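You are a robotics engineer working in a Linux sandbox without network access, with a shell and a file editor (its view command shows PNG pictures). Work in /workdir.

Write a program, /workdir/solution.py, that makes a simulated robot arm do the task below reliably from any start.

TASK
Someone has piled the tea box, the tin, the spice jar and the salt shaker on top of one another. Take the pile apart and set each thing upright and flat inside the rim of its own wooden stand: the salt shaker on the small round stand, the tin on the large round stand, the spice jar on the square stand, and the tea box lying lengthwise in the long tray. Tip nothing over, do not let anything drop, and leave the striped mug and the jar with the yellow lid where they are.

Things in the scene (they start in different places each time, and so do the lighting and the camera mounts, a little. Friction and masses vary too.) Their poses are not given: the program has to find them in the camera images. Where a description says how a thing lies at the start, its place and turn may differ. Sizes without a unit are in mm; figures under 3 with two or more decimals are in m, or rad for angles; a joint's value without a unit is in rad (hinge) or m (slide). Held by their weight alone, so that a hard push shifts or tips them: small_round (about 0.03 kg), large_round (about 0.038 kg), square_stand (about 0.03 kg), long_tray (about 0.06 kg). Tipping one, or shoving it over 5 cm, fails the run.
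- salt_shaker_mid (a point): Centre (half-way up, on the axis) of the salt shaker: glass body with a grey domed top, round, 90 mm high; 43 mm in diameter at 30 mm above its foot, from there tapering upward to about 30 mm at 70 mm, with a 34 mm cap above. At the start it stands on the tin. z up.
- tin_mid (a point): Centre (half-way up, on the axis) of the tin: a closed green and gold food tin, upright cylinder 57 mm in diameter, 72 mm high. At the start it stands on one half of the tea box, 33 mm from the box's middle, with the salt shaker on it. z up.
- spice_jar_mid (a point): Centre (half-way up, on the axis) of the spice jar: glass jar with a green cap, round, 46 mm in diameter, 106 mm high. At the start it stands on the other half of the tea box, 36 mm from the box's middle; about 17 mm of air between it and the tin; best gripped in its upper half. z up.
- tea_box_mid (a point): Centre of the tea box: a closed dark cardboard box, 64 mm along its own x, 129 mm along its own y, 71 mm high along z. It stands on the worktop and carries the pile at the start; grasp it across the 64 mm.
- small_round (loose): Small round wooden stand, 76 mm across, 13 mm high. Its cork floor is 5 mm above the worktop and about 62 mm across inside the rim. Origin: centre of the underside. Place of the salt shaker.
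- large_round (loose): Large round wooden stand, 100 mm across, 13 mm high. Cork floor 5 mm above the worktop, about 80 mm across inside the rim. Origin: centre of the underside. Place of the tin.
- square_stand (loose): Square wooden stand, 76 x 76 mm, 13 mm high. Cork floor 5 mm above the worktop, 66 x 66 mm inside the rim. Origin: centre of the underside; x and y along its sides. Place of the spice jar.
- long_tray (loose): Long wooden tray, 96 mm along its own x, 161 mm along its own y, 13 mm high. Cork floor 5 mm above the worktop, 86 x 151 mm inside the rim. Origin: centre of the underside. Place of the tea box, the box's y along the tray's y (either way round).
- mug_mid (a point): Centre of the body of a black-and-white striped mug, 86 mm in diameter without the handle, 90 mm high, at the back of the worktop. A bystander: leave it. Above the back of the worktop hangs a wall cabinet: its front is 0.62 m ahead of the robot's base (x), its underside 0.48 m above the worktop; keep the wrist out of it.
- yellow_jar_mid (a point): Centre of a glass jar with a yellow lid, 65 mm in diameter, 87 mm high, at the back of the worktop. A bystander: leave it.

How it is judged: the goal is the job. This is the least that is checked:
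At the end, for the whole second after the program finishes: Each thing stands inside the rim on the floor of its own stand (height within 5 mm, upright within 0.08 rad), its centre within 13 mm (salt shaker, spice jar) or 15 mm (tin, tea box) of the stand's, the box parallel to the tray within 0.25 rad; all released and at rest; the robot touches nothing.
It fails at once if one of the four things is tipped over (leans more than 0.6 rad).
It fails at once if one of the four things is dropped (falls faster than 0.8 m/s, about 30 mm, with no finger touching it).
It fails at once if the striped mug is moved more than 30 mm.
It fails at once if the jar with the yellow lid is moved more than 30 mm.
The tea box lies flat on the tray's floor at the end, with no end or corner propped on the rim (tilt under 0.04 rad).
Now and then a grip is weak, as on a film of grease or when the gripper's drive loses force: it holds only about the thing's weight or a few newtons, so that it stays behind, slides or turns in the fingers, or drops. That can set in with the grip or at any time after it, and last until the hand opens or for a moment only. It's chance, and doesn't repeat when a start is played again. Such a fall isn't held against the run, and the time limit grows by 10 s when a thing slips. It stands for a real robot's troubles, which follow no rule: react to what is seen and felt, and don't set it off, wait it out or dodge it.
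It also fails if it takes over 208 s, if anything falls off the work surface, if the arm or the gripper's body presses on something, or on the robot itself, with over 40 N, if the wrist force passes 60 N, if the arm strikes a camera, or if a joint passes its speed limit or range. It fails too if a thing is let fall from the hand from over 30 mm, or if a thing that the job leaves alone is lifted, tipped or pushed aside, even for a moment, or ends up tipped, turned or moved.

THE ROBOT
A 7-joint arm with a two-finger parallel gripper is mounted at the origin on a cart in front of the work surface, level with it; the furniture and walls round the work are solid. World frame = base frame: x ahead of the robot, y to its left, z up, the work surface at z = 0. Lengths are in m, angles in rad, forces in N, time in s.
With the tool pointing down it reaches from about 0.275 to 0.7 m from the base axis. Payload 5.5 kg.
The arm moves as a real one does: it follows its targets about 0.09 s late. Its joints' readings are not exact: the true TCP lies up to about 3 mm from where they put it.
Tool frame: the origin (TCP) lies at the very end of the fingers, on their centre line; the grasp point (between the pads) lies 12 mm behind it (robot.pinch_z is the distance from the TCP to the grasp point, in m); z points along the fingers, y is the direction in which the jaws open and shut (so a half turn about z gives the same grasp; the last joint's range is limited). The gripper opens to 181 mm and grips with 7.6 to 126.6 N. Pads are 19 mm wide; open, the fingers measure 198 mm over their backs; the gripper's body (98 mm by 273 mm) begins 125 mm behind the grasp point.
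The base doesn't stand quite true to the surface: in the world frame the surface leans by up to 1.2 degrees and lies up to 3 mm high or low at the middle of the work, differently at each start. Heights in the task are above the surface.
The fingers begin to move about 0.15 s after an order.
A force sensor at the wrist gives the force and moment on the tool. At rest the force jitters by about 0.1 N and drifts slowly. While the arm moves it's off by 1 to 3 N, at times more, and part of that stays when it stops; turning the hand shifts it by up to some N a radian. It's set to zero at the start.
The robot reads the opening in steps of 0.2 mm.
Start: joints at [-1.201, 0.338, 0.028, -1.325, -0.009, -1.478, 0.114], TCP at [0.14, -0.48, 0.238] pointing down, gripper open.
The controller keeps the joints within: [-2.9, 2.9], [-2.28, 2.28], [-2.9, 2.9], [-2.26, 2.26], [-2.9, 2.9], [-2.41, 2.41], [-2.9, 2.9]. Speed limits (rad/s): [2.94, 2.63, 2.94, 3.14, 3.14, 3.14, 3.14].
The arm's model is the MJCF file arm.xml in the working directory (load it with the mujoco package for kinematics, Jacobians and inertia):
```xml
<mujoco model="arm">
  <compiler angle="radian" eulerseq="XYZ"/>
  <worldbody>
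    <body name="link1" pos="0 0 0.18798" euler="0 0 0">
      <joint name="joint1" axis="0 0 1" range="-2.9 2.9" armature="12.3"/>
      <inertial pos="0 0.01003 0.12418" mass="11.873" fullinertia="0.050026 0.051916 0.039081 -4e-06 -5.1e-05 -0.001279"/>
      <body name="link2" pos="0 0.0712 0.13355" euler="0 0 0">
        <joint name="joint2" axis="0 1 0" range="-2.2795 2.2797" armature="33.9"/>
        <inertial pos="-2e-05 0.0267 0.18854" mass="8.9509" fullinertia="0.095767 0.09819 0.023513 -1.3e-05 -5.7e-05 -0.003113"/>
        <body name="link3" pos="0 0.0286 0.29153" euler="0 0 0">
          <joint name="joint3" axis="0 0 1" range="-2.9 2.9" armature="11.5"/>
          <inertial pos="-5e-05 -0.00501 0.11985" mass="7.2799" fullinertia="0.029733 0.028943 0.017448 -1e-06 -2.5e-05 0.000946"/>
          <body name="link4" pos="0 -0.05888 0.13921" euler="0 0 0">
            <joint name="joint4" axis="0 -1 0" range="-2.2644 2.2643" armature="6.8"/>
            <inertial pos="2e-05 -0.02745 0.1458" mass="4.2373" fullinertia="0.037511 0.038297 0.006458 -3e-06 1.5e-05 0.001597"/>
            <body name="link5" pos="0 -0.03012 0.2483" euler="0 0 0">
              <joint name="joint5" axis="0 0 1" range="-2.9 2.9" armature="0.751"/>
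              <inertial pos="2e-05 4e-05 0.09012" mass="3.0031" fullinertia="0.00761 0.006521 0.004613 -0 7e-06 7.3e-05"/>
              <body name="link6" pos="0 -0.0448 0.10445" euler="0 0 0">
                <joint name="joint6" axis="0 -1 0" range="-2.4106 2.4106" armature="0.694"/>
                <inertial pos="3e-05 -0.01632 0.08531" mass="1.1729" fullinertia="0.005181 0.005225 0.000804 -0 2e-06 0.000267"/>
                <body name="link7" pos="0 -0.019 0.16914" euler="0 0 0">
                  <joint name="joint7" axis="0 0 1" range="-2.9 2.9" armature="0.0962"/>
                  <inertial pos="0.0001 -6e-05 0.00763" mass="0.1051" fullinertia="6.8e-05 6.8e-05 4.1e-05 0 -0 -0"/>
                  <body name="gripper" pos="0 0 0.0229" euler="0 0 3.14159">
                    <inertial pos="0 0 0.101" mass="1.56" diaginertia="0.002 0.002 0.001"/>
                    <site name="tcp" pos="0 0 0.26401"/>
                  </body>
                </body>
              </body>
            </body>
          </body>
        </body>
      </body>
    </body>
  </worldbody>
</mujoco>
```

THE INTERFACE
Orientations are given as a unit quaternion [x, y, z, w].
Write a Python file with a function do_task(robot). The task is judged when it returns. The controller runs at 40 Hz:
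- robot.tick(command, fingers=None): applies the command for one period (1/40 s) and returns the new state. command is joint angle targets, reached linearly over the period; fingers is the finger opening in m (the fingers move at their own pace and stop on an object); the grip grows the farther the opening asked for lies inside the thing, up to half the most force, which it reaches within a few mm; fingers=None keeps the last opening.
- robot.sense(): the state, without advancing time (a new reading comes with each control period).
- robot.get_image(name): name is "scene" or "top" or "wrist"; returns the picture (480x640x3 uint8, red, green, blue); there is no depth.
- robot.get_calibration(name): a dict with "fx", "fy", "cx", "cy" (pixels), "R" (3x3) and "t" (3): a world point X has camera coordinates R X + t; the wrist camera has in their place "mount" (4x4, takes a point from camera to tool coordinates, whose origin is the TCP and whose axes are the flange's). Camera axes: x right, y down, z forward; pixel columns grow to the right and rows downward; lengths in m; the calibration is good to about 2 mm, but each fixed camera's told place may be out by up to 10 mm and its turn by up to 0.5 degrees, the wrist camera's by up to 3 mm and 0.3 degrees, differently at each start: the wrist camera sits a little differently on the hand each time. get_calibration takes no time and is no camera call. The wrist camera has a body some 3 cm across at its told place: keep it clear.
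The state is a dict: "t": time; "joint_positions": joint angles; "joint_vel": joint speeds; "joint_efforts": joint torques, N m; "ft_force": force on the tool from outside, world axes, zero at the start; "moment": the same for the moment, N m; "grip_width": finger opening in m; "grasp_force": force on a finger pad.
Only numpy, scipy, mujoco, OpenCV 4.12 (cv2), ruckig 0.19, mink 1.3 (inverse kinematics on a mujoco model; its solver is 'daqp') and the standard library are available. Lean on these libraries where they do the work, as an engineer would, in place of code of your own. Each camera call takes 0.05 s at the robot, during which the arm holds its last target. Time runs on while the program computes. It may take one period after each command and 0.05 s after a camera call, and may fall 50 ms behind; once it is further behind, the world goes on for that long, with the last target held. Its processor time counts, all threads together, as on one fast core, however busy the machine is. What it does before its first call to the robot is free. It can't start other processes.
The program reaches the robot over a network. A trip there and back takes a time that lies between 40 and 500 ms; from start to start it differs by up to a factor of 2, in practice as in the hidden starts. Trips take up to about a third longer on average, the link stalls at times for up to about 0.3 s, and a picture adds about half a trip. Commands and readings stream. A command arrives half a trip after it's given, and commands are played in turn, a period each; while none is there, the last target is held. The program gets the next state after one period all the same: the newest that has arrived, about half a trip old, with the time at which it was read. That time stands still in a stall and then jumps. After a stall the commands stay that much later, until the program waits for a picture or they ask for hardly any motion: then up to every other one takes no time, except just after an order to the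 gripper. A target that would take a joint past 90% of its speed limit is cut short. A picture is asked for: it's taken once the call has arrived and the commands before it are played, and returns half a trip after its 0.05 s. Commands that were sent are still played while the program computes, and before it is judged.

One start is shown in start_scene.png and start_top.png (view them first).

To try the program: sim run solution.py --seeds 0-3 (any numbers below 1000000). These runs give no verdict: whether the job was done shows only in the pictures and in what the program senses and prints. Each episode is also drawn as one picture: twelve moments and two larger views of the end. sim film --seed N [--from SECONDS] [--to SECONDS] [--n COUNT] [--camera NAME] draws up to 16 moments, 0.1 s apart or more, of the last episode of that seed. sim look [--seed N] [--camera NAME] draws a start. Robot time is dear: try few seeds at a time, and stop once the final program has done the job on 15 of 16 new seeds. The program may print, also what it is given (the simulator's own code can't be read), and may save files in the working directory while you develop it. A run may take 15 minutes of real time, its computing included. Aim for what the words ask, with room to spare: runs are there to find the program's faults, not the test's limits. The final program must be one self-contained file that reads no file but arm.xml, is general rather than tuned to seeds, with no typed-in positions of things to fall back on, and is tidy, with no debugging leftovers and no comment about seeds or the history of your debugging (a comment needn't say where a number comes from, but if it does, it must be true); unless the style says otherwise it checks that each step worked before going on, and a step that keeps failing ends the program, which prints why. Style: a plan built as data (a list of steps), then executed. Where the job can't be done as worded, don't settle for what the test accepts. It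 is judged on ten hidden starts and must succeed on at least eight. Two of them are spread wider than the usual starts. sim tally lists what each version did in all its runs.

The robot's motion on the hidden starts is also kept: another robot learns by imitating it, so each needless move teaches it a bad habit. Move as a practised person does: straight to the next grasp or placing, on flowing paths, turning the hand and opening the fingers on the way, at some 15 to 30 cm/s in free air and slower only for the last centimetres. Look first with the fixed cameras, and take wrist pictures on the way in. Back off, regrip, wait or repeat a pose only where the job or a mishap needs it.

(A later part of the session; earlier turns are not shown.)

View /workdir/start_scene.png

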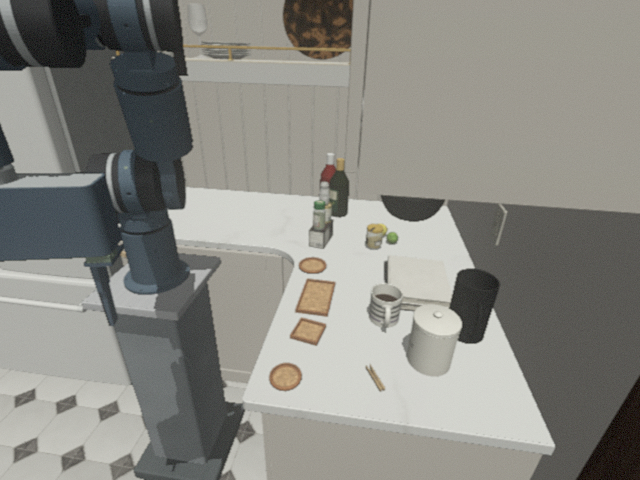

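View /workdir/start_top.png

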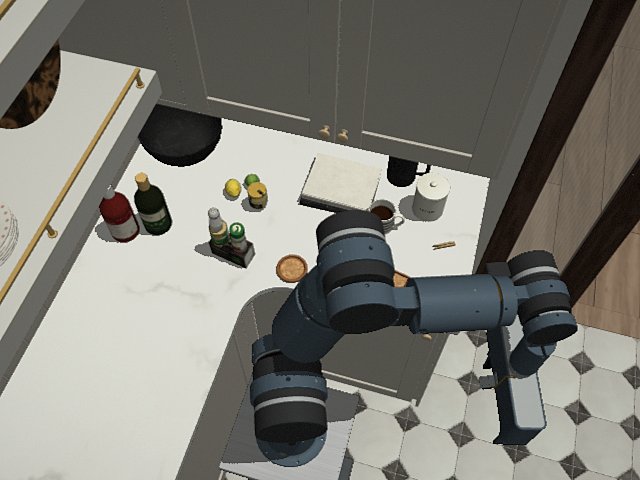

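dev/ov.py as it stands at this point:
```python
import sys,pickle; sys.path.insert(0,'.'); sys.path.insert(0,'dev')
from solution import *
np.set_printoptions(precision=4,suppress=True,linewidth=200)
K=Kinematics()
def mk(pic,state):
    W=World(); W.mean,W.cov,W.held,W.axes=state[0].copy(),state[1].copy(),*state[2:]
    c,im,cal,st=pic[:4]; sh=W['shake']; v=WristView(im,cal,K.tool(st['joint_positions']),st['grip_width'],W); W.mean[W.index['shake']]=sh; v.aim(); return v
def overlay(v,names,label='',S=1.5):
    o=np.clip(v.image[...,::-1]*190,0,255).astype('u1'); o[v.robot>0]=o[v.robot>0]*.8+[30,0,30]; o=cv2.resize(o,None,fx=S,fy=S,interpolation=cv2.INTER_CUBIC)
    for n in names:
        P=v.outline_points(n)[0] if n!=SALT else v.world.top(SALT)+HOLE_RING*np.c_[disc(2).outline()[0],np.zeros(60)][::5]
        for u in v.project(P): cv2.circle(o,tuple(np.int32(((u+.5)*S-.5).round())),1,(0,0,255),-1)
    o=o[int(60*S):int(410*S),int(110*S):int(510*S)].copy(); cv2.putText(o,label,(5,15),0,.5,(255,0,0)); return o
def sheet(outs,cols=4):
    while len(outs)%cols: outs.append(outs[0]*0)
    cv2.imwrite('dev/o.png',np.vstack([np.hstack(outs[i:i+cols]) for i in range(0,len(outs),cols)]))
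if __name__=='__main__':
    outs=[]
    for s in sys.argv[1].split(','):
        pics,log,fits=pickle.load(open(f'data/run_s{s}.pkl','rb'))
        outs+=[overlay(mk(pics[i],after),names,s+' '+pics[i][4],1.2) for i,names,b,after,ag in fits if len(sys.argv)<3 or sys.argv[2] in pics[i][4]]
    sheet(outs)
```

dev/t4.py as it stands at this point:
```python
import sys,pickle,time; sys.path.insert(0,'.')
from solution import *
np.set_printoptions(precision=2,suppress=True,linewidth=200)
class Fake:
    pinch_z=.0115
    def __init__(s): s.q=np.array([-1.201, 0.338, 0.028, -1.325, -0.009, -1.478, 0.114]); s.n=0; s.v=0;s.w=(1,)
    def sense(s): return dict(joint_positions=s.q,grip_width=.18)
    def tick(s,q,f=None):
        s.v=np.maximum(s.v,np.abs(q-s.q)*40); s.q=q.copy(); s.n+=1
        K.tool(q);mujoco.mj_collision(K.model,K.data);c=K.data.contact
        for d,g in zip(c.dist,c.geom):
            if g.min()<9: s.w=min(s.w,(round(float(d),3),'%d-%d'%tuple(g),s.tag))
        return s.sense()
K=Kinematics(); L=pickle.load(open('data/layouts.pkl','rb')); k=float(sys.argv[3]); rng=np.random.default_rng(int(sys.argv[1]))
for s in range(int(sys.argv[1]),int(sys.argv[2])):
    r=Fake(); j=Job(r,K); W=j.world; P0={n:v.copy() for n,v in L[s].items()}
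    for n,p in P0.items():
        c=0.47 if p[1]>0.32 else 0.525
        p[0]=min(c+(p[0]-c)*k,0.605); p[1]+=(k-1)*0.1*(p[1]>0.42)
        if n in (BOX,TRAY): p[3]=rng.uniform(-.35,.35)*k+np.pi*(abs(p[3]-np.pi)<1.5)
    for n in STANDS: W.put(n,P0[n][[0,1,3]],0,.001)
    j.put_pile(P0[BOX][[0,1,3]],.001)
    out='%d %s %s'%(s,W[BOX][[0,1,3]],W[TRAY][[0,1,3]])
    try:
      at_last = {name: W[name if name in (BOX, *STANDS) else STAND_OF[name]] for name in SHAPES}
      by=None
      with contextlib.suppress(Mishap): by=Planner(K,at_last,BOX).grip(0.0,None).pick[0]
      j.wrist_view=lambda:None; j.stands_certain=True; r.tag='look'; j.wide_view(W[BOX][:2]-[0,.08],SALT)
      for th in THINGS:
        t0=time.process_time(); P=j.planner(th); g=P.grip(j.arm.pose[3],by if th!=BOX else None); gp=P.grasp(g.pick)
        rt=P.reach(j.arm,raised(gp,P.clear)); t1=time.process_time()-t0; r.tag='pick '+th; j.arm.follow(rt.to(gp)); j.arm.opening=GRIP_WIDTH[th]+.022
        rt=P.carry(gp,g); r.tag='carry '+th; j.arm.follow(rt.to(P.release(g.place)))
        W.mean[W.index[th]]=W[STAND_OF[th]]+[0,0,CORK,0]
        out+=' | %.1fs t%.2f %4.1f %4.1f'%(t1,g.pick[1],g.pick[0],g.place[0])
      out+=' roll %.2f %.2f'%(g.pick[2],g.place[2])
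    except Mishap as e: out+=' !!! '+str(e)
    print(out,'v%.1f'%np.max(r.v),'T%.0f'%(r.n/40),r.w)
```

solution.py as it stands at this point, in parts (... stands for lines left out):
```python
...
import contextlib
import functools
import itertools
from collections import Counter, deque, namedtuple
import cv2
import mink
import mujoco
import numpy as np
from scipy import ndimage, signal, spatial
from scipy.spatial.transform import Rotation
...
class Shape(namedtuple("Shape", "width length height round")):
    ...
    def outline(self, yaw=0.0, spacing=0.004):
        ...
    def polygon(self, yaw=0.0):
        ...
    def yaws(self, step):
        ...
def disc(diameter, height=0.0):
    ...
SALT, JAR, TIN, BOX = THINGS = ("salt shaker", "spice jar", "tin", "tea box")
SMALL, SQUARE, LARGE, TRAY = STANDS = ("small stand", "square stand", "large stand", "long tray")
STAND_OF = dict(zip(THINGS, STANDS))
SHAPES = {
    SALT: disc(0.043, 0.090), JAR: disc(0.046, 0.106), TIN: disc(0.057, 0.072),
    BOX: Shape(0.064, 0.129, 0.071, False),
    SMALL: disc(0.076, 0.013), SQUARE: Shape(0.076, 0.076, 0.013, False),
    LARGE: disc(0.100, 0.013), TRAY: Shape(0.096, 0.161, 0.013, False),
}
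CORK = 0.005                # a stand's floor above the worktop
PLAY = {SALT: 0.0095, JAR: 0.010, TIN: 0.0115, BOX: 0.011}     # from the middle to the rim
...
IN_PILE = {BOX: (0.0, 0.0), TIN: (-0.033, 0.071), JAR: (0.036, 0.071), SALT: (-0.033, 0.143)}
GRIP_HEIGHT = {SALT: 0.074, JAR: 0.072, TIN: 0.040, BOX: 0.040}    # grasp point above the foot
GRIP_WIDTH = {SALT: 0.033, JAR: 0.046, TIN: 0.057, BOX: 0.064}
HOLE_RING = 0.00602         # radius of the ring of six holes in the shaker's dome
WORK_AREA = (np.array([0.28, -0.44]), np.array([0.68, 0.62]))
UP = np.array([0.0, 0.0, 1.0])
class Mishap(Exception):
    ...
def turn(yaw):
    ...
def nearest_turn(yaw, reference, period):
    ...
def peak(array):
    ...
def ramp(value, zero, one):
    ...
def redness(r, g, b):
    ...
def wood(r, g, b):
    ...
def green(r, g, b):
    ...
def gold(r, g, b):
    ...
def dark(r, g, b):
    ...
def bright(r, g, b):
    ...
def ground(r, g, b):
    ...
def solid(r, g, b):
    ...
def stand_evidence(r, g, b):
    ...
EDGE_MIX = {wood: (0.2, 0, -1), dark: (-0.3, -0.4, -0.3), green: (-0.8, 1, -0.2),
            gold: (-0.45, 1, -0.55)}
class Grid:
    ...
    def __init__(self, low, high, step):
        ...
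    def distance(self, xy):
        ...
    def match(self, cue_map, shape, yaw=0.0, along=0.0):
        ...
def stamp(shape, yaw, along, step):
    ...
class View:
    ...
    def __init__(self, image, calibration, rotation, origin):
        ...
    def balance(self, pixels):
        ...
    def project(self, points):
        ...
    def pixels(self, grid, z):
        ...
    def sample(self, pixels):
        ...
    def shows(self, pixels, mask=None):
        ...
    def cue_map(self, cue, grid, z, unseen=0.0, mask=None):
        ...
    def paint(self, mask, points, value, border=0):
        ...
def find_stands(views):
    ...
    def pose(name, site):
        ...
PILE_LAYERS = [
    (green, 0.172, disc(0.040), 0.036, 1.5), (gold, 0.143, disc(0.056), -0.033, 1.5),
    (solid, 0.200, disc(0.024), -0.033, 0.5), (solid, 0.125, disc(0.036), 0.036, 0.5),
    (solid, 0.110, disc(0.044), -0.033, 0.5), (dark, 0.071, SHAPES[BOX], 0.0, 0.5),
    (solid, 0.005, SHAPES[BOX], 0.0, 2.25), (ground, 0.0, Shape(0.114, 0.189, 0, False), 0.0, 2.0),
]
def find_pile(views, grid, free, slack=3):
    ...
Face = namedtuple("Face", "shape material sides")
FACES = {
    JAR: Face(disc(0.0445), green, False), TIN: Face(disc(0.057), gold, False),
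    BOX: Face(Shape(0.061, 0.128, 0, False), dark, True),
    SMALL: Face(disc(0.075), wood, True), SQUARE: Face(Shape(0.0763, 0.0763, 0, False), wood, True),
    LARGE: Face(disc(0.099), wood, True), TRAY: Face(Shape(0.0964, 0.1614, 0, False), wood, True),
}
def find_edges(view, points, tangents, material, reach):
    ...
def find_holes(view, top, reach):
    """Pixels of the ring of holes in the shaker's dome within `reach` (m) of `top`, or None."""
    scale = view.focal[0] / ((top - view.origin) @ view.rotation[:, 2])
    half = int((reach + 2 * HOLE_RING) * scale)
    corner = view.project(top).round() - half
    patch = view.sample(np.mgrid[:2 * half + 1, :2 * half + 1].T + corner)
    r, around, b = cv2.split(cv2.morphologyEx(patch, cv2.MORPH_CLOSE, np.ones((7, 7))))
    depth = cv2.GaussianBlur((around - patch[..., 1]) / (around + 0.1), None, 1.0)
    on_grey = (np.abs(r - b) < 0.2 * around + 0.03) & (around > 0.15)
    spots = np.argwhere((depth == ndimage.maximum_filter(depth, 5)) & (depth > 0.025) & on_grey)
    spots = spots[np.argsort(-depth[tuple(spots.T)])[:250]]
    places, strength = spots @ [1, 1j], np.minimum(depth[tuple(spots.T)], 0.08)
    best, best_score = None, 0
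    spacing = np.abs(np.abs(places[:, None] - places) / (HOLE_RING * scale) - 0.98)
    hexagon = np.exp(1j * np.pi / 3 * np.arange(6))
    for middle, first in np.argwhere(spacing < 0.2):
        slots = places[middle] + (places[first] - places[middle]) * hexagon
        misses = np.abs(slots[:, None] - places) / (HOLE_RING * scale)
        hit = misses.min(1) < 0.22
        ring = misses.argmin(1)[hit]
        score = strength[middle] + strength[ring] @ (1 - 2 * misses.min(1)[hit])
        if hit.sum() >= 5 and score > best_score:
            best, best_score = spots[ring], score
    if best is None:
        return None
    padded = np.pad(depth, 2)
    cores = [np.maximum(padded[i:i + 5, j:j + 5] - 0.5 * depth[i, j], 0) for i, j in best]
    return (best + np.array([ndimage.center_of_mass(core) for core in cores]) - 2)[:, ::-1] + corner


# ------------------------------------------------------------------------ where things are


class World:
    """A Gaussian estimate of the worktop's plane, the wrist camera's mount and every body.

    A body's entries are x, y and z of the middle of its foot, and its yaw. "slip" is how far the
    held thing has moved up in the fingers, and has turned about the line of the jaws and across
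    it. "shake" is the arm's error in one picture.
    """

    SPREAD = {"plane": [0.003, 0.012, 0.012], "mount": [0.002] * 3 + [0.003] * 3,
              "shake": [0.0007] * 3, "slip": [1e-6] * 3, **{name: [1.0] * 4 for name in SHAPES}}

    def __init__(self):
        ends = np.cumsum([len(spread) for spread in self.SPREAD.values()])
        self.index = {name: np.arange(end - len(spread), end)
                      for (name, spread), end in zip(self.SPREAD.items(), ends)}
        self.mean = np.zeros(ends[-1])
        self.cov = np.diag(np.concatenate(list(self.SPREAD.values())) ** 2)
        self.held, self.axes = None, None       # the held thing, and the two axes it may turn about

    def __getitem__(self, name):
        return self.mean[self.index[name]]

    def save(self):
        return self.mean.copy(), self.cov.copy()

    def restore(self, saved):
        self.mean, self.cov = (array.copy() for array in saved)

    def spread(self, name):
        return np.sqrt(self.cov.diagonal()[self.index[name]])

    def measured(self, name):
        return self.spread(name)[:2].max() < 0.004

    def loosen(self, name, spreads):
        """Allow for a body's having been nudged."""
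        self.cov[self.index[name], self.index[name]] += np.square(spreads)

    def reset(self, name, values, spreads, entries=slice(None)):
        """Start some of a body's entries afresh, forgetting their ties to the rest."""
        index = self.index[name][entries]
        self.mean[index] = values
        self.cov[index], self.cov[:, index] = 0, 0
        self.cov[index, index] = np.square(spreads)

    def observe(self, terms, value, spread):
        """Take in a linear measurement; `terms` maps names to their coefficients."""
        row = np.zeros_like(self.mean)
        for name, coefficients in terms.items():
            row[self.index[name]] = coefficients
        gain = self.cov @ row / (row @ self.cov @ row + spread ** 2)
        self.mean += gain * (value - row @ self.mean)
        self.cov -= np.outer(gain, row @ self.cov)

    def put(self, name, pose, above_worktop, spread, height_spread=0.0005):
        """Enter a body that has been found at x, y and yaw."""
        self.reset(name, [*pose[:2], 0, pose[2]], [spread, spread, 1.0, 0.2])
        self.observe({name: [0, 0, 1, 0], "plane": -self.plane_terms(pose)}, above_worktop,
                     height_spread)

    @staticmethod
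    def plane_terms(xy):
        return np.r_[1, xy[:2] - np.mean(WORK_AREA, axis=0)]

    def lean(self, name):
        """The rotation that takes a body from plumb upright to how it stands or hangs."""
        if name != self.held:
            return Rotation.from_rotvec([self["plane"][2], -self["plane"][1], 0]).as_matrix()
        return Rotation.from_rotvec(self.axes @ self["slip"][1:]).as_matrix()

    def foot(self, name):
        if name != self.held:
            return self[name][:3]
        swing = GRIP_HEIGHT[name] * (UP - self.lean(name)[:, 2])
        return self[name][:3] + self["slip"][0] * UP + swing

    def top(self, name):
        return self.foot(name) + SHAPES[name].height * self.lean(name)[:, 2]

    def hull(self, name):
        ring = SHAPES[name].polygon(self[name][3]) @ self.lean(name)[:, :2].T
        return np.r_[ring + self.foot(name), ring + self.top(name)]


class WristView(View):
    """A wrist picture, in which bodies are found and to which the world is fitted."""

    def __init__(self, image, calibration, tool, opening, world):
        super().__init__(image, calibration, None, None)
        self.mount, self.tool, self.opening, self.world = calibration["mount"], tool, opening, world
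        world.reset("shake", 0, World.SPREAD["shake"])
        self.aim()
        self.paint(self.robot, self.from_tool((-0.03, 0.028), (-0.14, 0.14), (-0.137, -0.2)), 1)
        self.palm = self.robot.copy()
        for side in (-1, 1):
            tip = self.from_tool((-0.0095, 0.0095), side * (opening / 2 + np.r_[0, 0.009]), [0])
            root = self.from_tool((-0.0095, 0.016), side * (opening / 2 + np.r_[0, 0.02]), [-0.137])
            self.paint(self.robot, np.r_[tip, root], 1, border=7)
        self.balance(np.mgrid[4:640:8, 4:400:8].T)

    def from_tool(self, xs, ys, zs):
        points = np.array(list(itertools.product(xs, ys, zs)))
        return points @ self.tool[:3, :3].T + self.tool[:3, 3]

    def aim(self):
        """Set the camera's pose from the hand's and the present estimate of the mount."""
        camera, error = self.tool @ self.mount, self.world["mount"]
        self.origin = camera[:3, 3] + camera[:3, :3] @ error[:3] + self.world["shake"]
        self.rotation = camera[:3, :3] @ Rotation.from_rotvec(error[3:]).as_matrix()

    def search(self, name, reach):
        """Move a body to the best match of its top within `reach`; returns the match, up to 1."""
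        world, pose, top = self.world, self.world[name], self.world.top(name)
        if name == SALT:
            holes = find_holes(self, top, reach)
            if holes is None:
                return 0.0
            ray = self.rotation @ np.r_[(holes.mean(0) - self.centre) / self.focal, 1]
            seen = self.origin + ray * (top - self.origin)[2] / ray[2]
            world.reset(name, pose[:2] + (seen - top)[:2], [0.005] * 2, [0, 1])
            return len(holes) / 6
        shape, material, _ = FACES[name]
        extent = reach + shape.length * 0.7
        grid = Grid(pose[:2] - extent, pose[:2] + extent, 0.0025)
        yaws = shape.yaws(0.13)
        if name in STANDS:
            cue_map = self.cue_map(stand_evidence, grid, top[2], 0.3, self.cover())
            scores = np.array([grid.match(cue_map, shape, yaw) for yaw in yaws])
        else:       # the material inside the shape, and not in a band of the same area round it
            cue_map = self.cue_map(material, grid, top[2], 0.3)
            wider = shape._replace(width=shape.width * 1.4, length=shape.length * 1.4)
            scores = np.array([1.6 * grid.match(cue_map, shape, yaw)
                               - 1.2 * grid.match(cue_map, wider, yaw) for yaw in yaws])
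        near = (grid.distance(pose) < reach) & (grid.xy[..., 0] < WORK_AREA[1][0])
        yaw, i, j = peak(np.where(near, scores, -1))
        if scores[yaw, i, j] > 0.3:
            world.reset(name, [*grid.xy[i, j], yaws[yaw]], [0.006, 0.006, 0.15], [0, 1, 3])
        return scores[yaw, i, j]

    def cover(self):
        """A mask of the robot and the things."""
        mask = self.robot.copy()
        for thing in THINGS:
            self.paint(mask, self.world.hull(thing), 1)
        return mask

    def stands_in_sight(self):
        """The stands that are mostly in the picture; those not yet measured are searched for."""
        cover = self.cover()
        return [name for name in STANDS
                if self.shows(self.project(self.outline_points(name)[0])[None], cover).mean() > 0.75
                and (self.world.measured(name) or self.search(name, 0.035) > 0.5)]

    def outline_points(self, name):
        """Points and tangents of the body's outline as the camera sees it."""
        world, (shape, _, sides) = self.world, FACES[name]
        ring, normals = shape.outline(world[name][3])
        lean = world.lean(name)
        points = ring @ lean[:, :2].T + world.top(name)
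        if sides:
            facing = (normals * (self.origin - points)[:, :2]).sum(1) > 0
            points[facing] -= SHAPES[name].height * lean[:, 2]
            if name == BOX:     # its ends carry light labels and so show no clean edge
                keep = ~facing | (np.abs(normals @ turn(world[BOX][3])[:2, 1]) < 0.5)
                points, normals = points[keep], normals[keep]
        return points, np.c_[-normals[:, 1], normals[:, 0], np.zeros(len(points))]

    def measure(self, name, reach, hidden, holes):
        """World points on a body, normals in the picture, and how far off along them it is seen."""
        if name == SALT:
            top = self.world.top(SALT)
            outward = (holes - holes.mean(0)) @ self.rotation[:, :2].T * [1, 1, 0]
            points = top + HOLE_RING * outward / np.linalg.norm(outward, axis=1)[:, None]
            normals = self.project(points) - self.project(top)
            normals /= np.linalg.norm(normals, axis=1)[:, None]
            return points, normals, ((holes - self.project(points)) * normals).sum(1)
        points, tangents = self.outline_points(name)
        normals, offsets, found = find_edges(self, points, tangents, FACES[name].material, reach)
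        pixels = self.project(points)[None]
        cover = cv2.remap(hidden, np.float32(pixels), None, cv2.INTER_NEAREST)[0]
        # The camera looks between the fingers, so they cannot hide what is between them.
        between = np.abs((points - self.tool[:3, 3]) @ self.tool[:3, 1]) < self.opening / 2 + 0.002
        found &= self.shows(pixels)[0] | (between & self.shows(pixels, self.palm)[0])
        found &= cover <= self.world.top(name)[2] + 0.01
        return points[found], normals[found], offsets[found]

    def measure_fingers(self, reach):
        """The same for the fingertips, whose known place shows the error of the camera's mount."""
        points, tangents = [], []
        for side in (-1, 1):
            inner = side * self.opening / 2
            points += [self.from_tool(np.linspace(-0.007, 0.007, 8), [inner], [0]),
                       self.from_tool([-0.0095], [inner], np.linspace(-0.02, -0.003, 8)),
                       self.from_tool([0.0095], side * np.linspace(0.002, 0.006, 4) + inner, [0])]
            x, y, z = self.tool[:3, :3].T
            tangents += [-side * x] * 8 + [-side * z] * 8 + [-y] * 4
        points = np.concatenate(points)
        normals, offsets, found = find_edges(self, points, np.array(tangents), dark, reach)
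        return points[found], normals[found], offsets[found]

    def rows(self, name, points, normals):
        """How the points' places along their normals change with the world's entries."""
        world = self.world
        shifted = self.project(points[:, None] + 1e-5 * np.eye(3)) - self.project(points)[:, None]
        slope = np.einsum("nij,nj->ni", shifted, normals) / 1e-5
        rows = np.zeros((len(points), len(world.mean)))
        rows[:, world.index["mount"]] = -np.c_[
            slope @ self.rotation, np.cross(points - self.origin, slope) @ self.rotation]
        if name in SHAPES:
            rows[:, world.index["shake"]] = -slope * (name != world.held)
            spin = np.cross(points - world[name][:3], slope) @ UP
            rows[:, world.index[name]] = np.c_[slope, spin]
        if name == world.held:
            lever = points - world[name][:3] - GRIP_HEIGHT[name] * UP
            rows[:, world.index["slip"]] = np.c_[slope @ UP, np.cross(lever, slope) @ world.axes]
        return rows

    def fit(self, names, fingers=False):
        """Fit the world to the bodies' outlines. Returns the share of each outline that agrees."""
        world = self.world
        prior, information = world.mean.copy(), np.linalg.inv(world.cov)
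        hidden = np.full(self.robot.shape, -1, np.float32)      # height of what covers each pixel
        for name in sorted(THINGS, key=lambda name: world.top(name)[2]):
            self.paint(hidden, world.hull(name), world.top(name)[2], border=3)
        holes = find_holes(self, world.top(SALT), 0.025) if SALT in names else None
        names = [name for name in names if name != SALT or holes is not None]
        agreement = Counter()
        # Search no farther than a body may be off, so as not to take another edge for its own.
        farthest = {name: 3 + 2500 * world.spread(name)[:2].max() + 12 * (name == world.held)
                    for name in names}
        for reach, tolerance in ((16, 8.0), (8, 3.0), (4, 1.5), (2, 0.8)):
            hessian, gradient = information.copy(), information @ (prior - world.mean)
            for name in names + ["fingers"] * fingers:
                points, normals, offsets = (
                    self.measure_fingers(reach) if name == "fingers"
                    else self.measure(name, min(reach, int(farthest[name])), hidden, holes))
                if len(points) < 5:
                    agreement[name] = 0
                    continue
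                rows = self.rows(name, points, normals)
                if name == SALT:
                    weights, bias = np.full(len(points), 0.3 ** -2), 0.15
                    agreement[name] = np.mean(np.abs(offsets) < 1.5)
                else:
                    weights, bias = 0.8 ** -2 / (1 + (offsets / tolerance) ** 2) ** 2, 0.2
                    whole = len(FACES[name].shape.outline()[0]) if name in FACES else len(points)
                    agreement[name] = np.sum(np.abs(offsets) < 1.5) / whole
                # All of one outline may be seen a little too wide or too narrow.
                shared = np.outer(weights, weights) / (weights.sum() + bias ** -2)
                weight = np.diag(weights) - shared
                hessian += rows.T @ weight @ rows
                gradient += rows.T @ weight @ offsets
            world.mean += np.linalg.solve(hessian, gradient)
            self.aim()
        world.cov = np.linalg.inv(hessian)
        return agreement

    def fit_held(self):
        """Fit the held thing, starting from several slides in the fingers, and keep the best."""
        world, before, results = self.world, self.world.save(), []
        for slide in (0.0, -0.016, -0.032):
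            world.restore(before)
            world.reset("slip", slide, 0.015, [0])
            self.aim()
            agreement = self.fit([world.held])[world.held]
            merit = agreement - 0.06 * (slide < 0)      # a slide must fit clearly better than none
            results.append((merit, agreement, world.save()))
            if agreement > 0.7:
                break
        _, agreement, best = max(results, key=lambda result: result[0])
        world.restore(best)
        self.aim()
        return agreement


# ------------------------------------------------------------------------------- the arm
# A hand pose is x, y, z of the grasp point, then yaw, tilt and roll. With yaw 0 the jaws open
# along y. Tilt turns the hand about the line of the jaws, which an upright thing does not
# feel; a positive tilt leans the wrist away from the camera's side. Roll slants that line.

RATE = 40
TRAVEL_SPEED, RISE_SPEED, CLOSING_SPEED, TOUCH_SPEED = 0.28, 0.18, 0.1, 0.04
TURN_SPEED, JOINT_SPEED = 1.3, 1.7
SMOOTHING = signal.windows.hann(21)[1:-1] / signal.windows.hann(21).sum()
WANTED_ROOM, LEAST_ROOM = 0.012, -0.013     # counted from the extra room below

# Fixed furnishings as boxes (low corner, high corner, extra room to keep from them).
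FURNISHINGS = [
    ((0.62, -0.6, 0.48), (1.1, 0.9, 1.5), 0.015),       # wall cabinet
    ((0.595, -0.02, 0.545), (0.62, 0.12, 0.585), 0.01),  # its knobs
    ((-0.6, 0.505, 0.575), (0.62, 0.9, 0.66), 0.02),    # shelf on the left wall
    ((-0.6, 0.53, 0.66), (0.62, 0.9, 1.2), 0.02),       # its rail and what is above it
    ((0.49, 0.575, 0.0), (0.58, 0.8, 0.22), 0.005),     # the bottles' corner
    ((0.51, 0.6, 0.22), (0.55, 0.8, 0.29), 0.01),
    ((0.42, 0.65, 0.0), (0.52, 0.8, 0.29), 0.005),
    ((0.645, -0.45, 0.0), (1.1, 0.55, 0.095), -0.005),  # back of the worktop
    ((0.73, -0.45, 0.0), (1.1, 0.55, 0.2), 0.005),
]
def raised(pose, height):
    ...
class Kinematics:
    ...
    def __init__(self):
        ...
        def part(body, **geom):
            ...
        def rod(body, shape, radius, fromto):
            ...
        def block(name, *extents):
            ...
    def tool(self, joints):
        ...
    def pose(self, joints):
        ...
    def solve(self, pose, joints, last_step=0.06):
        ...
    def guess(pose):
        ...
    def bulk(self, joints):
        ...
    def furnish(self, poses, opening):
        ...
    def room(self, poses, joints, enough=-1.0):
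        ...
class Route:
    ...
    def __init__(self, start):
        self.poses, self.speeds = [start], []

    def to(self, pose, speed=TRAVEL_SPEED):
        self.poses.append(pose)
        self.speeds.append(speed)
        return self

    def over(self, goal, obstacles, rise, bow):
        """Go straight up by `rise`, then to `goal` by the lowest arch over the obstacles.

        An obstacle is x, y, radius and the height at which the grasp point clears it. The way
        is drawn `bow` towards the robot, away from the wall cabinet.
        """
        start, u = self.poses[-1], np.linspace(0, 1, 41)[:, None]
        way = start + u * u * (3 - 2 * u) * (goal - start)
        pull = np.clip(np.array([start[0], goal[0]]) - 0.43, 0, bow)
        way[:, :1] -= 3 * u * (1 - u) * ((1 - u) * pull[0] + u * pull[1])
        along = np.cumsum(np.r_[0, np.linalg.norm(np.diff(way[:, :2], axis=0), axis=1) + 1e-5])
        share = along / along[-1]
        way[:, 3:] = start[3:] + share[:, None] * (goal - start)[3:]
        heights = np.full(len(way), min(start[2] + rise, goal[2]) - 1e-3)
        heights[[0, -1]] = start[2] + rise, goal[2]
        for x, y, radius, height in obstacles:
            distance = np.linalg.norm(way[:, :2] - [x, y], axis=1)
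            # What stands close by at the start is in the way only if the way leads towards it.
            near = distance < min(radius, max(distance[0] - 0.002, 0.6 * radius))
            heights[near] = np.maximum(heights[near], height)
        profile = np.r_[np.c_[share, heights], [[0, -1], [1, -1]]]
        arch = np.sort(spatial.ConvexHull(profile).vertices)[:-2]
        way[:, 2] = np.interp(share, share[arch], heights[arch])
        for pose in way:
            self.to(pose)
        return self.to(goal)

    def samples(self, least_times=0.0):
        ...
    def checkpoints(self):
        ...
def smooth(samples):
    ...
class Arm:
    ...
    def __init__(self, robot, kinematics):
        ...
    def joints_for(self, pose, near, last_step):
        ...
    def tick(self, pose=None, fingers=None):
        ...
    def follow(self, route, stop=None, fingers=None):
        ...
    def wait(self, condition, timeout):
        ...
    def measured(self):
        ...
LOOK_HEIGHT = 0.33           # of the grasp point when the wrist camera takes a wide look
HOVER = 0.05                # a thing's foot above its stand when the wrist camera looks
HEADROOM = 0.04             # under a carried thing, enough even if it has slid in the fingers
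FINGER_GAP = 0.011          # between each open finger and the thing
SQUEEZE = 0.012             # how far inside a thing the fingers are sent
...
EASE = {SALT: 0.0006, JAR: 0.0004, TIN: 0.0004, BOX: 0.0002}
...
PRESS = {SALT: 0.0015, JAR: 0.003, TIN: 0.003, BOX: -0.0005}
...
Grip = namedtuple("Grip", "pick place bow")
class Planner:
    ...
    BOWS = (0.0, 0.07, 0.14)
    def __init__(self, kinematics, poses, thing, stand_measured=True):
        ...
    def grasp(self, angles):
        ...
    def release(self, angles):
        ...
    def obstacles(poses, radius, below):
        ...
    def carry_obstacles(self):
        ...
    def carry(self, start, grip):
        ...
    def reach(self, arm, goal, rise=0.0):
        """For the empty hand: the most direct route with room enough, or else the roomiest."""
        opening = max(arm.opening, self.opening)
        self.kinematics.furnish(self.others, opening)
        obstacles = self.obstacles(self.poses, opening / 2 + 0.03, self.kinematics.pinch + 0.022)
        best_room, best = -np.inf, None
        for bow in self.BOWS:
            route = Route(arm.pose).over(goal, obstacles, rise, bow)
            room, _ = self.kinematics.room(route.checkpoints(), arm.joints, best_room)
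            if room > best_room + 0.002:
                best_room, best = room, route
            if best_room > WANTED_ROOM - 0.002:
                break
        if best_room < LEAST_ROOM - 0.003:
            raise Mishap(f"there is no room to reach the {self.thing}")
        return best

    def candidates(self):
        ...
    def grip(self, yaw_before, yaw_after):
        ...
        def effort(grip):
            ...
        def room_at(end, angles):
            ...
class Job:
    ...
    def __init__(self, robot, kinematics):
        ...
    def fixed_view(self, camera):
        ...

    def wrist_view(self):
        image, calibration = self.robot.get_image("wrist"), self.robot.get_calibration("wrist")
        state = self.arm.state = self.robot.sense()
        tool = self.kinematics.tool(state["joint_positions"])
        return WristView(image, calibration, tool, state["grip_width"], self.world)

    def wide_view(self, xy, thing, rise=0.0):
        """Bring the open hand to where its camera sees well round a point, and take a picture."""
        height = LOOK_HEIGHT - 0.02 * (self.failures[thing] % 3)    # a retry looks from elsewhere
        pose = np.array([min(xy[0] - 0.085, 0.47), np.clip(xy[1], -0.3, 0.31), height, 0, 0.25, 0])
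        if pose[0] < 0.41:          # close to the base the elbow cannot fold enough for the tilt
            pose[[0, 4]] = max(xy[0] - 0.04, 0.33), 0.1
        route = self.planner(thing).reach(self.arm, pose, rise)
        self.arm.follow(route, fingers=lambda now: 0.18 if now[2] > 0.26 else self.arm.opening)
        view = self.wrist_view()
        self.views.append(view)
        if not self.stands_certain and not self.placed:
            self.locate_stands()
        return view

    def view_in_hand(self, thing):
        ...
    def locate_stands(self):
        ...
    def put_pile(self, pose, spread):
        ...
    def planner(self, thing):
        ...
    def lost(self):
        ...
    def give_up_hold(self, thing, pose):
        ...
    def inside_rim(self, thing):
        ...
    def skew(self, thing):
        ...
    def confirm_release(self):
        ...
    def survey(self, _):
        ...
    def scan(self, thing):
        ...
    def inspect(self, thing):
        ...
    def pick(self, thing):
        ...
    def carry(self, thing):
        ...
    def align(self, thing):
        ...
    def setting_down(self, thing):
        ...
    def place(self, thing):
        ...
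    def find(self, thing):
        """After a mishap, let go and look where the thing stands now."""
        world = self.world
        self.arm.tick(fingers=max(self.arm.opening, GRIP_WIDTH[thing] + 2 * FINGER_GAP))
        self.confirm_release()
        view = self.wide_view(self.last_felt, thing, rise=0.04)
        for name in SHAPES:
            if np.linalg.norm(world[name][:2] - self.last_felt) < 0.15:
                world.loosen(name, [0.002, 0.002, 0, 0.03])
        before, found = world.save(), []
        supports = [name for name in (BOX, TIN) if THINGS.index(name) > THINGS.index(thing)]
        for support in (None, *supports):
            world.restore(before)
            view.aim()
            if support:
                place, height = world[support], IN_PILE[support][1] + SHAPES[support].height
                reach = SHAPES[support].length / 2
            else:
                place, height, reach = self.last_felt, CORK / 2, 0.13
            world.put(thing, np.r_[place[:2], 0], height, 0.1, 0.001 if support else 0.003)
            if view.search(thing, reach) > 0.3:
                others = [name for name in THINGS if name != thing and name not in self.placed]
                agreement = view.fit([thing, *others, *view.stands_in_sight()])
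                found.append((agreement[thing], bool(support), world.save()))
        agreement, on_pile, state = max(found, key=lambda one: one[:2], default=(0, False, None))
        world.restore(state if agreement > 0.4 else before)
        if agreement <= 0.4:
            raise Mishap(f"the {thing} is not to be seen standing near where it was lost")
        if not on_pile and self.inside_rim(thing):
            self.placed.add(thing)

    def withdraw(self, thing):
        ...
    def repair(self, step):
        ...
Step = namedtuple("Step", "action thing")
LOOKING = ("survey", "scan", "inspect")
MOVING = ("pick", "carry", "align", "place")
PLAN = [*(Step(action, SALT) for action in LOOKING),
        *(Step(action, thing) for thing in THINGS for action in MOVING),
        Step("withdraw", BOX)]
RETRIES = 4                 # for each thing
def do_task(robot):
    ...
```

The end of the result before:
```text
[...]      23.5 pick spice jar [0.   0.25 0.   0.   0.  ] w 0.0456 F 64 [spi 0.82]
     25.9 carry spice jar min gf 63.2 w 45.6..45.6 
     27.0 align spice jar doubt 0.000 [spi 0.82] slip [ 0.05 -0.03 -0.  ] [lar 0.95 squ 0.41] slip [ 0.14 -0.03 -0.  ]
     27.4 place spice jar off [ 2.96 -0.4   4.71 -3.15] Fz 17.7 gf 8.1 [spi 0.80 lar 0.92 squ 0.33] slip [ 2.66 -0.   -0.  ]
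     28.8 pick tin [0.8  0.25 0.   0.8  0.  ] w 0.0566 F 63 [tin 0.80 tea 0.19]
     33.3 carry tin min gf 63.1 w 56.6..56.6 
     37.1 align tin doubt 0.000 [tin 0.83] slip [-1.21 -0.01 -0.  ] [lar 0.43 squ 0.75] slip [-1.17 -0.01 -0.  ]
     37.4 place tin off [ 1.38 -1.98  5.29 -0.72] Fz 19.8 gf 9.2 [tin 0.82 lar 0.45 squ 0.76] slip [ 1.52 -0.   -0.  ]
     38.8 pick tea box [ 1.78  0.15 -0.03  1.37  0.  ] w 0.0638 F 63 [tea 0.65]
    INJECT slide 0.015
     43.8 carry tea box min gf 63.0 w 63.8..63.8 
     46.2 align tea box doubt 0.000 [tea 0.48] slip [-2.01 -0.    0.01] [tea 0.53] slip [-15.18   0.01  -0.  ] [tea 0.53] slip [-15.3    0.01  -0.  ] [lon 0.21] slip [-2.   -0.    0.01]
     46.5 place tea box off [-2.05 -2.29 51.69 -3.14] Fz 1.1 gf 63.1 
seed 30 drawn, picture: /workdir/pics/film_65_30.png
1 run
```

```bash
cd /workdir && python dev/ov.py 30 'align tea'; cat > dev/t8.py <<'E'
import sys,pickle; sys.path.insert(0,'.')
from solution import *
np.set_printoptions(precision=3,suppress=True,linewidth=200)
K=Kinematics();K.pinch=.0115; K.furnish({},.1)
pics,log,fits=pickle.load(open('data/run_s39.pkl','rb'))
for l in [l for l in log if l[0].startswith('find tea')][::3]:
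    q=l[3]['joint_positions']; p=K.pose(q); mujoco.mj_collision(K.model,K.data); c=K.data.contact
    print(p,l[3]['ft_force'],[(tuple(map(int,g)),round(float(d),3)) for g,d in zip(c.geom,c.dist)],K.pose(l[1]))
E
python dev/t8.py
```

View /workdir/dev/o.png

```text
[ 0.555  0.044  0.149  1.662 -0.001 -0.092] [ 0.417 -2.524 -0.309] [((11, 1), 0.024)] [ 0.55   0.098  0.155  1.623  0.    -0.09 ]
[ 0.554  0.059  0.153  1.651 -0.001 -0.092] [-0.148  0.902 -0.089] [((11, 1), 0.026)] [ 0.55   0.098  0.155  1.623  0.    -0.09 ]
[ 0.552  0.077  0.156  1.64  -0.    -0.093] [-0.554  1.086  0.327] [((11, 1), 0.027)] [ 0.55   0.098  0.156  1.623  0.    -0.09 ]
[ 0.551  0.09   0.157  1.634  0.    -0.093] [-1.336  2.183 -0.122] [((11, 1), 0.029)] [ 0.55   0.098  0.159  1.623  0.    -0.09 ]
[ 0.55   0.097  0.157  1.629  0.001 -0.095] [0.199 1.249 0.154] [((11, 1), 0.03)] [ 0.55   0.098  0.167  1.622  0.    -0.09 ]
[ 0.551  0.098  0.157  1.626  0.001 -0.095] [-0.025  0.258  0.232] [((11, 1), 0.03)] [ 0.549  0.098  0.177  1.615  0.001 -0.09 ]
[ 0.55   0.098  0.157  1.625  0.    -0.094] [-0.566 -0.291 -0.381] [((11, 1), 0.029)] [ 0.546  0.098  0.188  1.588  0.005 -0.088]
[ 0.55   0.098  0.156  1.624 -0.    -0.092] [-0.104 -0.202 -0.292] [((11, 1), 0.029)] [ 0.54   0.098  0.198  1.534  0.014 -0.085]
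[ 0.55   0.098  0.157  1.624 -0.001 -0.089] [-0.391 -0.265 -0.543] [((11, 1), 0.028)] [ 0.531  0.097  0.206  1.455  0.026 -0.081]
[ 0.549  0.097  0.16   1.623 -0.002 -0.085] [-0.57  -0.214 -1.091] [((11, 1), 0.028)] [ 0.521  0.095  0.213  1.363  0.04  -0.076]
[ 0.548  0.097  0.163  1.622 -0.003 -0.083] [-0.259  0.212 -2.467] [((11, 1), 0.028)] [ 0.51   0.093  0.22   1.266  0.055 -0.07 ]
[ 0.547  0.097  0.178  1.604 -0.002 -0.081] [ 1.942  0.674 -0.328] [((11, 1), 0.034)] [ 0.5    0.09   0.227  1.17   0.07  -0.065]
[ 0.544  0.096  0.189  1.566  0.001 -0.082] [ 1.388 -0.755  1.282] [((0, 14), 0.032), ((0, 14), 0.032)] [ 0.49   0.086  0.234  1.074  0.085 -0.06 ]
[ 0.539  0.096  0.198  1.51   0.01  -0.082] [-0.837 -0.709  0.239] [((0, 14), 0.023)] [ 0.48   0.081  0.241  0.978  0.099 -0.054]
```

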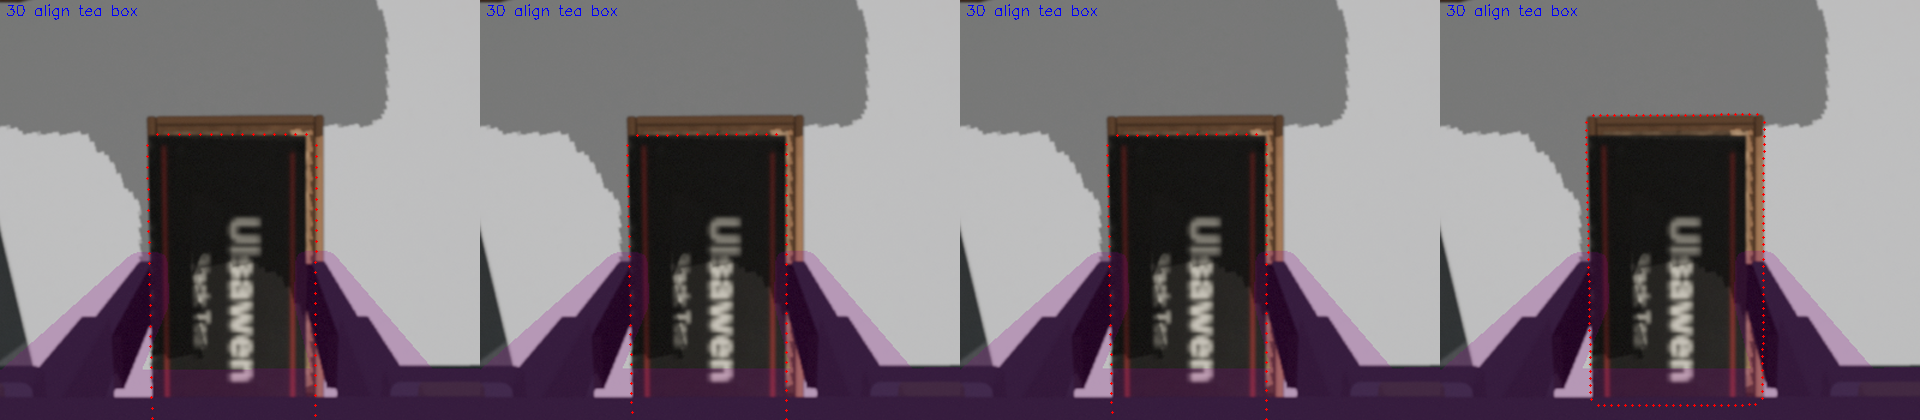

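```bash
cd /workdir && python - <<'E'
import sys,pickle; sys.path.insert(0,'.')
from solution import *
np.set_printoptions(precision=4,suppress=True,linewidth=200)
for s in (2,3,5,20,16,28,39,30):
    pics,log,fits=pickle.load(open(f'data/run_s{s}.pkl','rb'))
    print(s,*[(f[3][0][:3],np.sqrt(f[3][1].diagonal()[:3])) for f in (fits[1],fits[-1])])
E
```

```text
2 (array([-0.0031, -0.0032,  0.0079]), array([0.0016, 0.0112, 0.0075])) (array([-0.0049,  0.0012,  0.0098]), array([0.0006, 0.0071, 0.0022]))
3 (array([-0.0031, -0.0038,  0.0129]), array([0.002 , 0.0115, 0.0079])) (array([-0.0065,  0.0041,  0.0037]), array([0.0009, 0.0102, 0.0024]))
5 (array([-0.0044, -0.004 ,  0.014 ]), array([0.002 , 0.0115, 0.0072])) (array([-0.0057,  0.0031,  0.0159]), array([0.0008, 0.0089, 0.0018]))
20 (array([-0.0041, -0.0041, -0.0045]), array([0.0013, 0.0115, 0.0043])) (array([-0.0041, -0.    , -0.009 ]), array([0.0006, 0.009 , 0.0013]))
16 (array([-0.0011,  0.    , -0.0113]), array([0.0015, 0.0119, 0.0069])) (array([-0.0021,  0.0036, -0.0107]), array([0.0006, 0.0095, 0.0022]))
28 (array([-0.0003,  0.0002, -0.0036]), array([0.001 , 0.0118, 0.0044])) (array([-0.0015,  0.0049,  0.0005]), array([0.0005, 0.0108, 0.0027]))
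39 (array([-0.0031, -0.0044,  0.0079]), array([0.0016, 0.0116, 0.0075])) (array([-0.0029, -0.0047,  0.0144]), array([0.001 , 0.0114, 0.0023]))
30 (array([-0.0054,  0.0029, -0.0024]), array([0.0011, 0.0099, 0.005 ])) (array([-0.006 ,  0.0181, -0.0067]), array([0.0005, 0.0075, 0.0019]))
```

```bash
cd /workdir && cat > dev/e8.py <<'E'
exec(open('dev/ed.py').read())
between('''        """Fit the held thing, starting from''','''        world.restore(best)''','''        """Fit the held thing, starting from several slides in the fingers, and keep the best.

        In a tie the longer slide wins, as it is safer to expect the touch too early.
        """
        world, before, results = self.world, self.world.save(), []
        for slide in (0.0, -0.016, -0.032):
            world.restore(before)
            world.reset("slip", slide, 0.015, [0])
            self.aim()
            results.append((self.fit([world.held])[world.held], world.save()))
            if results[-1][0] > 0.7:
                break
        agreement, best = max(reversed(results), key=lambda result: result[0])
''')
rep('''    def over(self, goal, obstacles, rise, bow):''','''    def over(self, goal, obstacles, rise, bow, climb_last=False):''')
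rep('''        is drawn `bow` towards the robot, away from the wall cabinet.
''','''        is drawn `bow` towards the robot, away from the wall cabinet; `climb_last` keeps it as
        low as the obstacles allow until it is under the goal.
''')
rep('''        heights[[0, -1]] = start[2] + rise, goal[2]
''','''        heights[[0, -1]] = start[2] + rise, heights[-1] + 1e-3 if climb_last else goal[2]
''')
rep('''        for bow in self.BOWS:
            route = Route(arm.pose).over(goal, obstacles, rise, bow)
''','''        for climb_last, bow in itertools.product((False, True), self.BOWS):
            route = Route(arm.pose).over(goal, obstacles, rise, bow, climb_last)
''')
rep("if best_room < LEAST_ROOM - 0.003:","if best_room < LEAST_ROOM - 0.002:")
rep("((0.595, -0.02, 0.545), (0.62, 0.12, 0.585), 0.01),  # its knobs","((0.595, -0.02, 0.545), (0.62, 0.12, 0.585), 0.015),    # its knobs")
done()
E
python dev/e8.py; sed -n '/^FURNISHINGS/,/^]/p' solution.py
cat > dev/t9.py <<'E'
# lose each thing at points along its carry, then plan the look and the re-pick
import sys; sys.argv+=[]; exec(open('dev/t4.py').read().split('K=Kinematics()')[0])
K=Kinematics(); L=pickle.load(open('data/layouts.pkl','rb'))
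for s in range(int(sys.argv[1]),int(sys.argv[2])):
    r=Fake(); j=Job(r,K); W=j.world; P0=L[s]; out='%d'%s
    for n in STANDS: W.put(n,P0[n][[0,1,3]],0,.001)
    j.put_pile(P0[BOX][[0,1,3]],.001); j.wrist_view=lambda:None; j.stands_certain=True; r.tag='look'; j.wide_view(W[BOX][:2]-[0,.08],SALT)
    for th in THINGS:
        P=j.planner(th); g=P.grip(j.arm.pose[3],None); gp=P.grasp(g.pick); j.arm.follow(P.reach(j.arm,raised(gp,P.clear)).to(gp)); j.arm.opening=P.opening
        rt=P.carry(gp,g); S=smooth(rt.samples()); q0=j.arm.joints; out+=' |'
        for i in (25,40,len(S)//2,len(S)-1):
            q=q0
            for p in S[:i+1:4]: q=K.solve(p,q)
            j.arm.pose=S[min(i,len(S)-1)]; j.arm.joints=r.q=K.solve(j.arm.pose,q); j.arm.opening=P.opening; r.w=(.099,'','')
            try:
                j.wide_view(j.arm.pose[:2],th,.04); 
                if i==25:
                    P2=j.planner(th); g2=P2.grip(j.arm.pose[3],None); p2=P2.grasp(g2.pick); j.arm.follow(P2.reach(j.arm,raised(p2,P.clear)))
                out+=' %3.0f'%(r.w[0]*1e3)+('(%s)'%r.w[1] if r.w[0]<.015 else '')
            except Mishap as e: out+=' XXX'
        j.arm.pose=gp; j.arm.joints=r.q=q0; j.arm.opening=P.opening; j.arm.follow(rt.to(P.release(g.place)))
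        W.mean[W.index[th]]=W[STAND_OF[th]]+[0,0,CORK,0]
    print(out)
E
for i in 0 10 20 30; do python dev/t9.py $i $((i+10)) > dev/t4_$i.txt 2>&1 & done; wait; cat dev/t4_{0,10,20,30}.txt
```

```text
FURNISHINGS = [
    ((0.62, -0.6, 0.48), (1.1, 0.9, 1.5), 0.015),       # wall cabinet
    ((0.595, -0.02, 0.545), (0.62, 0.12, 0.585), 0.015),    # its knobs
    ((-0.6, 0.505, 0.575), (0.62, 0.9, 0.66), 0.02),    # shelf on the left wall
    ((-0.6, 0.53, 0.66), (0.62, 0.9, 1.2), 0.02),       # its rail and what is above it
    ((0.49, 0.575, 0.0), (0.58, 0.8, 0.22), 0.005),     # the bottles' corner
    ((0.51, 0.6, 0.22), (0.55, 0.8, 0.29), 0.01),
    ((0.42, 0.65, 0.0), (0.52, 0.8, 0.29), 0.005),
    ((0.645, -0.45, 0.0), (1.1, 0.55, 0.095), -0.005),  # back of the worktop
    ((0.73, -0.45, 0.0), (1.1, 0.55, 0.2), 0.005),
]
0 |  16  99  99  99 |  12(0-14)  99  26  99 |  24  99  26  99 |   0(7-15)   7(0-14)  15  30
1 |  30  99  99  99 |  99  99  33  99 |  99  99  99  99 |  -9(7-16)  99  99  99
2 |  25  29  99  99 |  13(0-14)  99  99  99 |  99  99  99  99 |   2(7-15)  27   8(0-14)  23
3 |  99  99  99  99 | XXX  99  99  99 |  10(0-14)  34  29  99 |  -1(7-16)  99  99  99
4 |  34  99  99  99 |  99  99  99  99 |  99  99  99  99 |  27  99  99  99
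5 |  99  29  31  99 |   1(0-14)  99  99  99 |  16   9(0-14)   9(0-14)  99 |  -1(7-16)  22  99  99
6 |  99  99  99  99 |  25  99  99  99 |  17   7(0-14)  25  99 |  -2(7-15)   6(0-14) XXX  24
7 |  99  99  99  99 |  99  99  99  99 |  99  99  99  99 |  99  21  12(0-14)  26
8 |  99  99  99  99 |  10(0-14)  99  99  99 |  17  99  20  99 |   5(7-15)  23  23  99
9 |  11(2-14)  99  99  99 |  99  99  99  34 |  99  99  99  99 |  99  99  99  25
10 |  18  99  99  99 |  11(0-14)   5(0-14)  10(0-14)  26 |  99  99  99  99 |   9(7-15)  20  15  99
11 |   7(2-14)  99  99  99 |  99  99  99  99 |  99  99  99  99 |  99  99  99  99
12 |  99  99  99  99 |  31  99  29  99 |  99  99  99  99 |  20  16  12(0-14)  99
13 |  35  31  31  99 |  35  26  99  99 |  28  27  30  99 |   9(7-15)  26  20  27
14 |  34  99  99  99 |  31  99  99  99 |  21   6(0-14)   5(0-14)  99 |  22  12(0-14) XXX  99
15 |  99  99  99  99 |  99  99  99  99 |  99  99  99  99 |  99  99  99  99
16 |  99  99  99  99 |  99  99  99  99 |  99  99  99  99 |  99  99  99  17
17 |  18  99  99  99 |  99  99  99  99 |  99  99  99  99 |  99  27  33  29
18 |  99  99  99  31 |  99  30  28  99 |  99  99  99  99 |  34  14(0-14) XXX  24
19 |  99  99  30  34 |  99  99  99  99 |  99  99  99  99 |  99  99  99  99
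20 |  14(2-14)  99  99  99 |  99  99  99  99 |  99  99  99  34 |  29  12(0-14)  33  22
21 |  24  99  99  99 |  28  99  99  99 |  99  99  99  99 |  32  99  99  24
22 |  99  99  99  99 |  99  99  99  99 |  99  99  99  30 |  99  27  33  21
23 |  99  99  33  99 |  99  99  99  99 |  28  24  33  99 |  -4(7-15)  13(0-14) XXX  29
24 |  99  99  99  99 |  99  99  99  99 |  99  99  99  99 |  99  99  99  99
25 |  99  99  99  99 |  26  99  99  99 |  99  99  99  99 |  99  99  32  18
26 |  99  99  99  99 |   6(0-14)  99  99  99 |  20  11(0-14)  24  99 |  -2(7-15)   6(0-14) XXX  99
27 |  33  99  99  99 |   6(0-14)  99  99  99 |  23  15  19  99 |   1(7-15)  13(0-14)  26  99
28 |  99  99  99  99 |  31  99  99  99 |  99  99  99  99 |  99  99  99  26
29 |  99  99  99  99 |  99  99  99  99 |  99  99  99  99 |  -3(7-15)  31  22  99
30 |  24  99  99  99 |  99  99  99  31 |  25  99  99  99 |  99  99  99  20
31 |  25  27  28  99 |  99  33  99  99 |  32  99  99  99 |  -5(7-16)  22  99  99
32 |  99  99  99  99 |  99  22  28  99 |  99  99  99  99 |  26  33  99  99
33 |  99  99  99  99 |   6(0-14)  99  99  99 |  15  99  30  99 |  -4(7-16)  99  99  99
34 |  99  99  99  99 |  99  30  20  32 |  99  99  99  99 |  27  27  34  23
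35 |  99  99  99  99 |  22  99  99  99 |  99  99  99  99 |  16  26  99  99
36 |   4(2-14)  99  99  99 |  99  99  99  99 |  22  99  99  99 |  99  99  99  99
37 |  99  99  35  99 |  99  99  99  22 |  99  99  99  99 |  19  99  99  99
38 |  28  99  99  99 |  10(0-14)  99  99  33 |  24  99  29  99 |   5(7-15)  25  23  99
39 |  28  99  99  99 | XXX XXX XXX  99 |  10(0-14)  99  12(0-14)  99 |   5(7-15)  21  21  23
```

```bash
cd /workdir && cat > dev/e9.py <<'E'
exec(open('dev/ed.py').read())
rep('''    def wide_view(self, xy, thing, rise=0.0):''','''    def wide_view(self, xy, thing):''')
rep('''        route = self.planner(thing).reach(self.arm, pose, rise)
''','''        planner = self.planner(thing)       # a lost thing may stand right under the hand
        rise = max(0.0, CORK + GRIP_HEIGHT[thing] + planner.clear - self.arm.pose[2])
        route = planner.reach(self.arm, pose, rise)
''')
rep("self.wide_view(self.last_felt, thing, rise=0.04)","self.wide_view(self.last_felt, thing)")
between('''    ((0.62, -0.6, 0.48)''','''    ((0.73, -0.45''','''    ((0.62, -0.6, 0.48), (1.1, 0.9, 1.5), 0.015),           # wall cabinet
    ((0.595, -0.02, 0.545), (0.62, 0.12, 0.585), 0.015),    # its knobs
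    ((-0.6, 0.505, 0.575), (0.62, 0.9, 0.66), 0.02),        # shelf on the left wall
    ((-0.6, 0.53, 0.66), (0.62, 0.9, 1.2), 0.02),           # its rail and what is above it
    ((0.49, 0.575, 0.0), (0.58, 0.8, 0.22), 0.005),         # the bottles' corner
    ((0.51, 0.6, 0.22), (0.55, 0.8, 0.29), 0.01),
    ((0.42, 0.65, 0.0), (0.52, 0.8, 0.29), 0.005),
    ((0.645, -0.45, 0.0), (1.1, 0.55, 0.095), -0.005),      # the bystanders' part of the worktop
''')
done()
E
python dev/e9.py; sed -i 's/th,.04); /th); /' dev/t9.py;  for i in 0 10 20 30; do python dev/t9.py $i $((i+10)) > dev/t4_$i.txt 2>&1 & done; wait; cat dev/t4_{0,10,20,30}.txt | grep -E "XXX|\([0-3]-"
```

```text
3 |  99  99  99  99 |   6(0-14)  99  99  99 |  28  99  99  99 |  -1(7-16)  99  99  99
5 |  99  30  34  99 |   9(0-14)  99  99  99 |  29  29  29  99 |  -1(7-16)  99  99  99
26 |  99  99  99  99 |  13(0-14)  99  99  99 |  34  30  99  99 |  -2(7-15)  99  31  99
27 |  35  99  99  99 |  13(0-14)  99  99  99 |  35  99  99  99 |   1(7-15)  27  99  99
33 |  99  99  99  99 |  13(0-14)  99  99  99 |  99  99  99  99 |  -4(7-16)  99  99  99
39 |  28  99  99  99 |   7(0-14)  25  25  99 |  27  99  28  99 |   5(7-15)  24  28  28
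```

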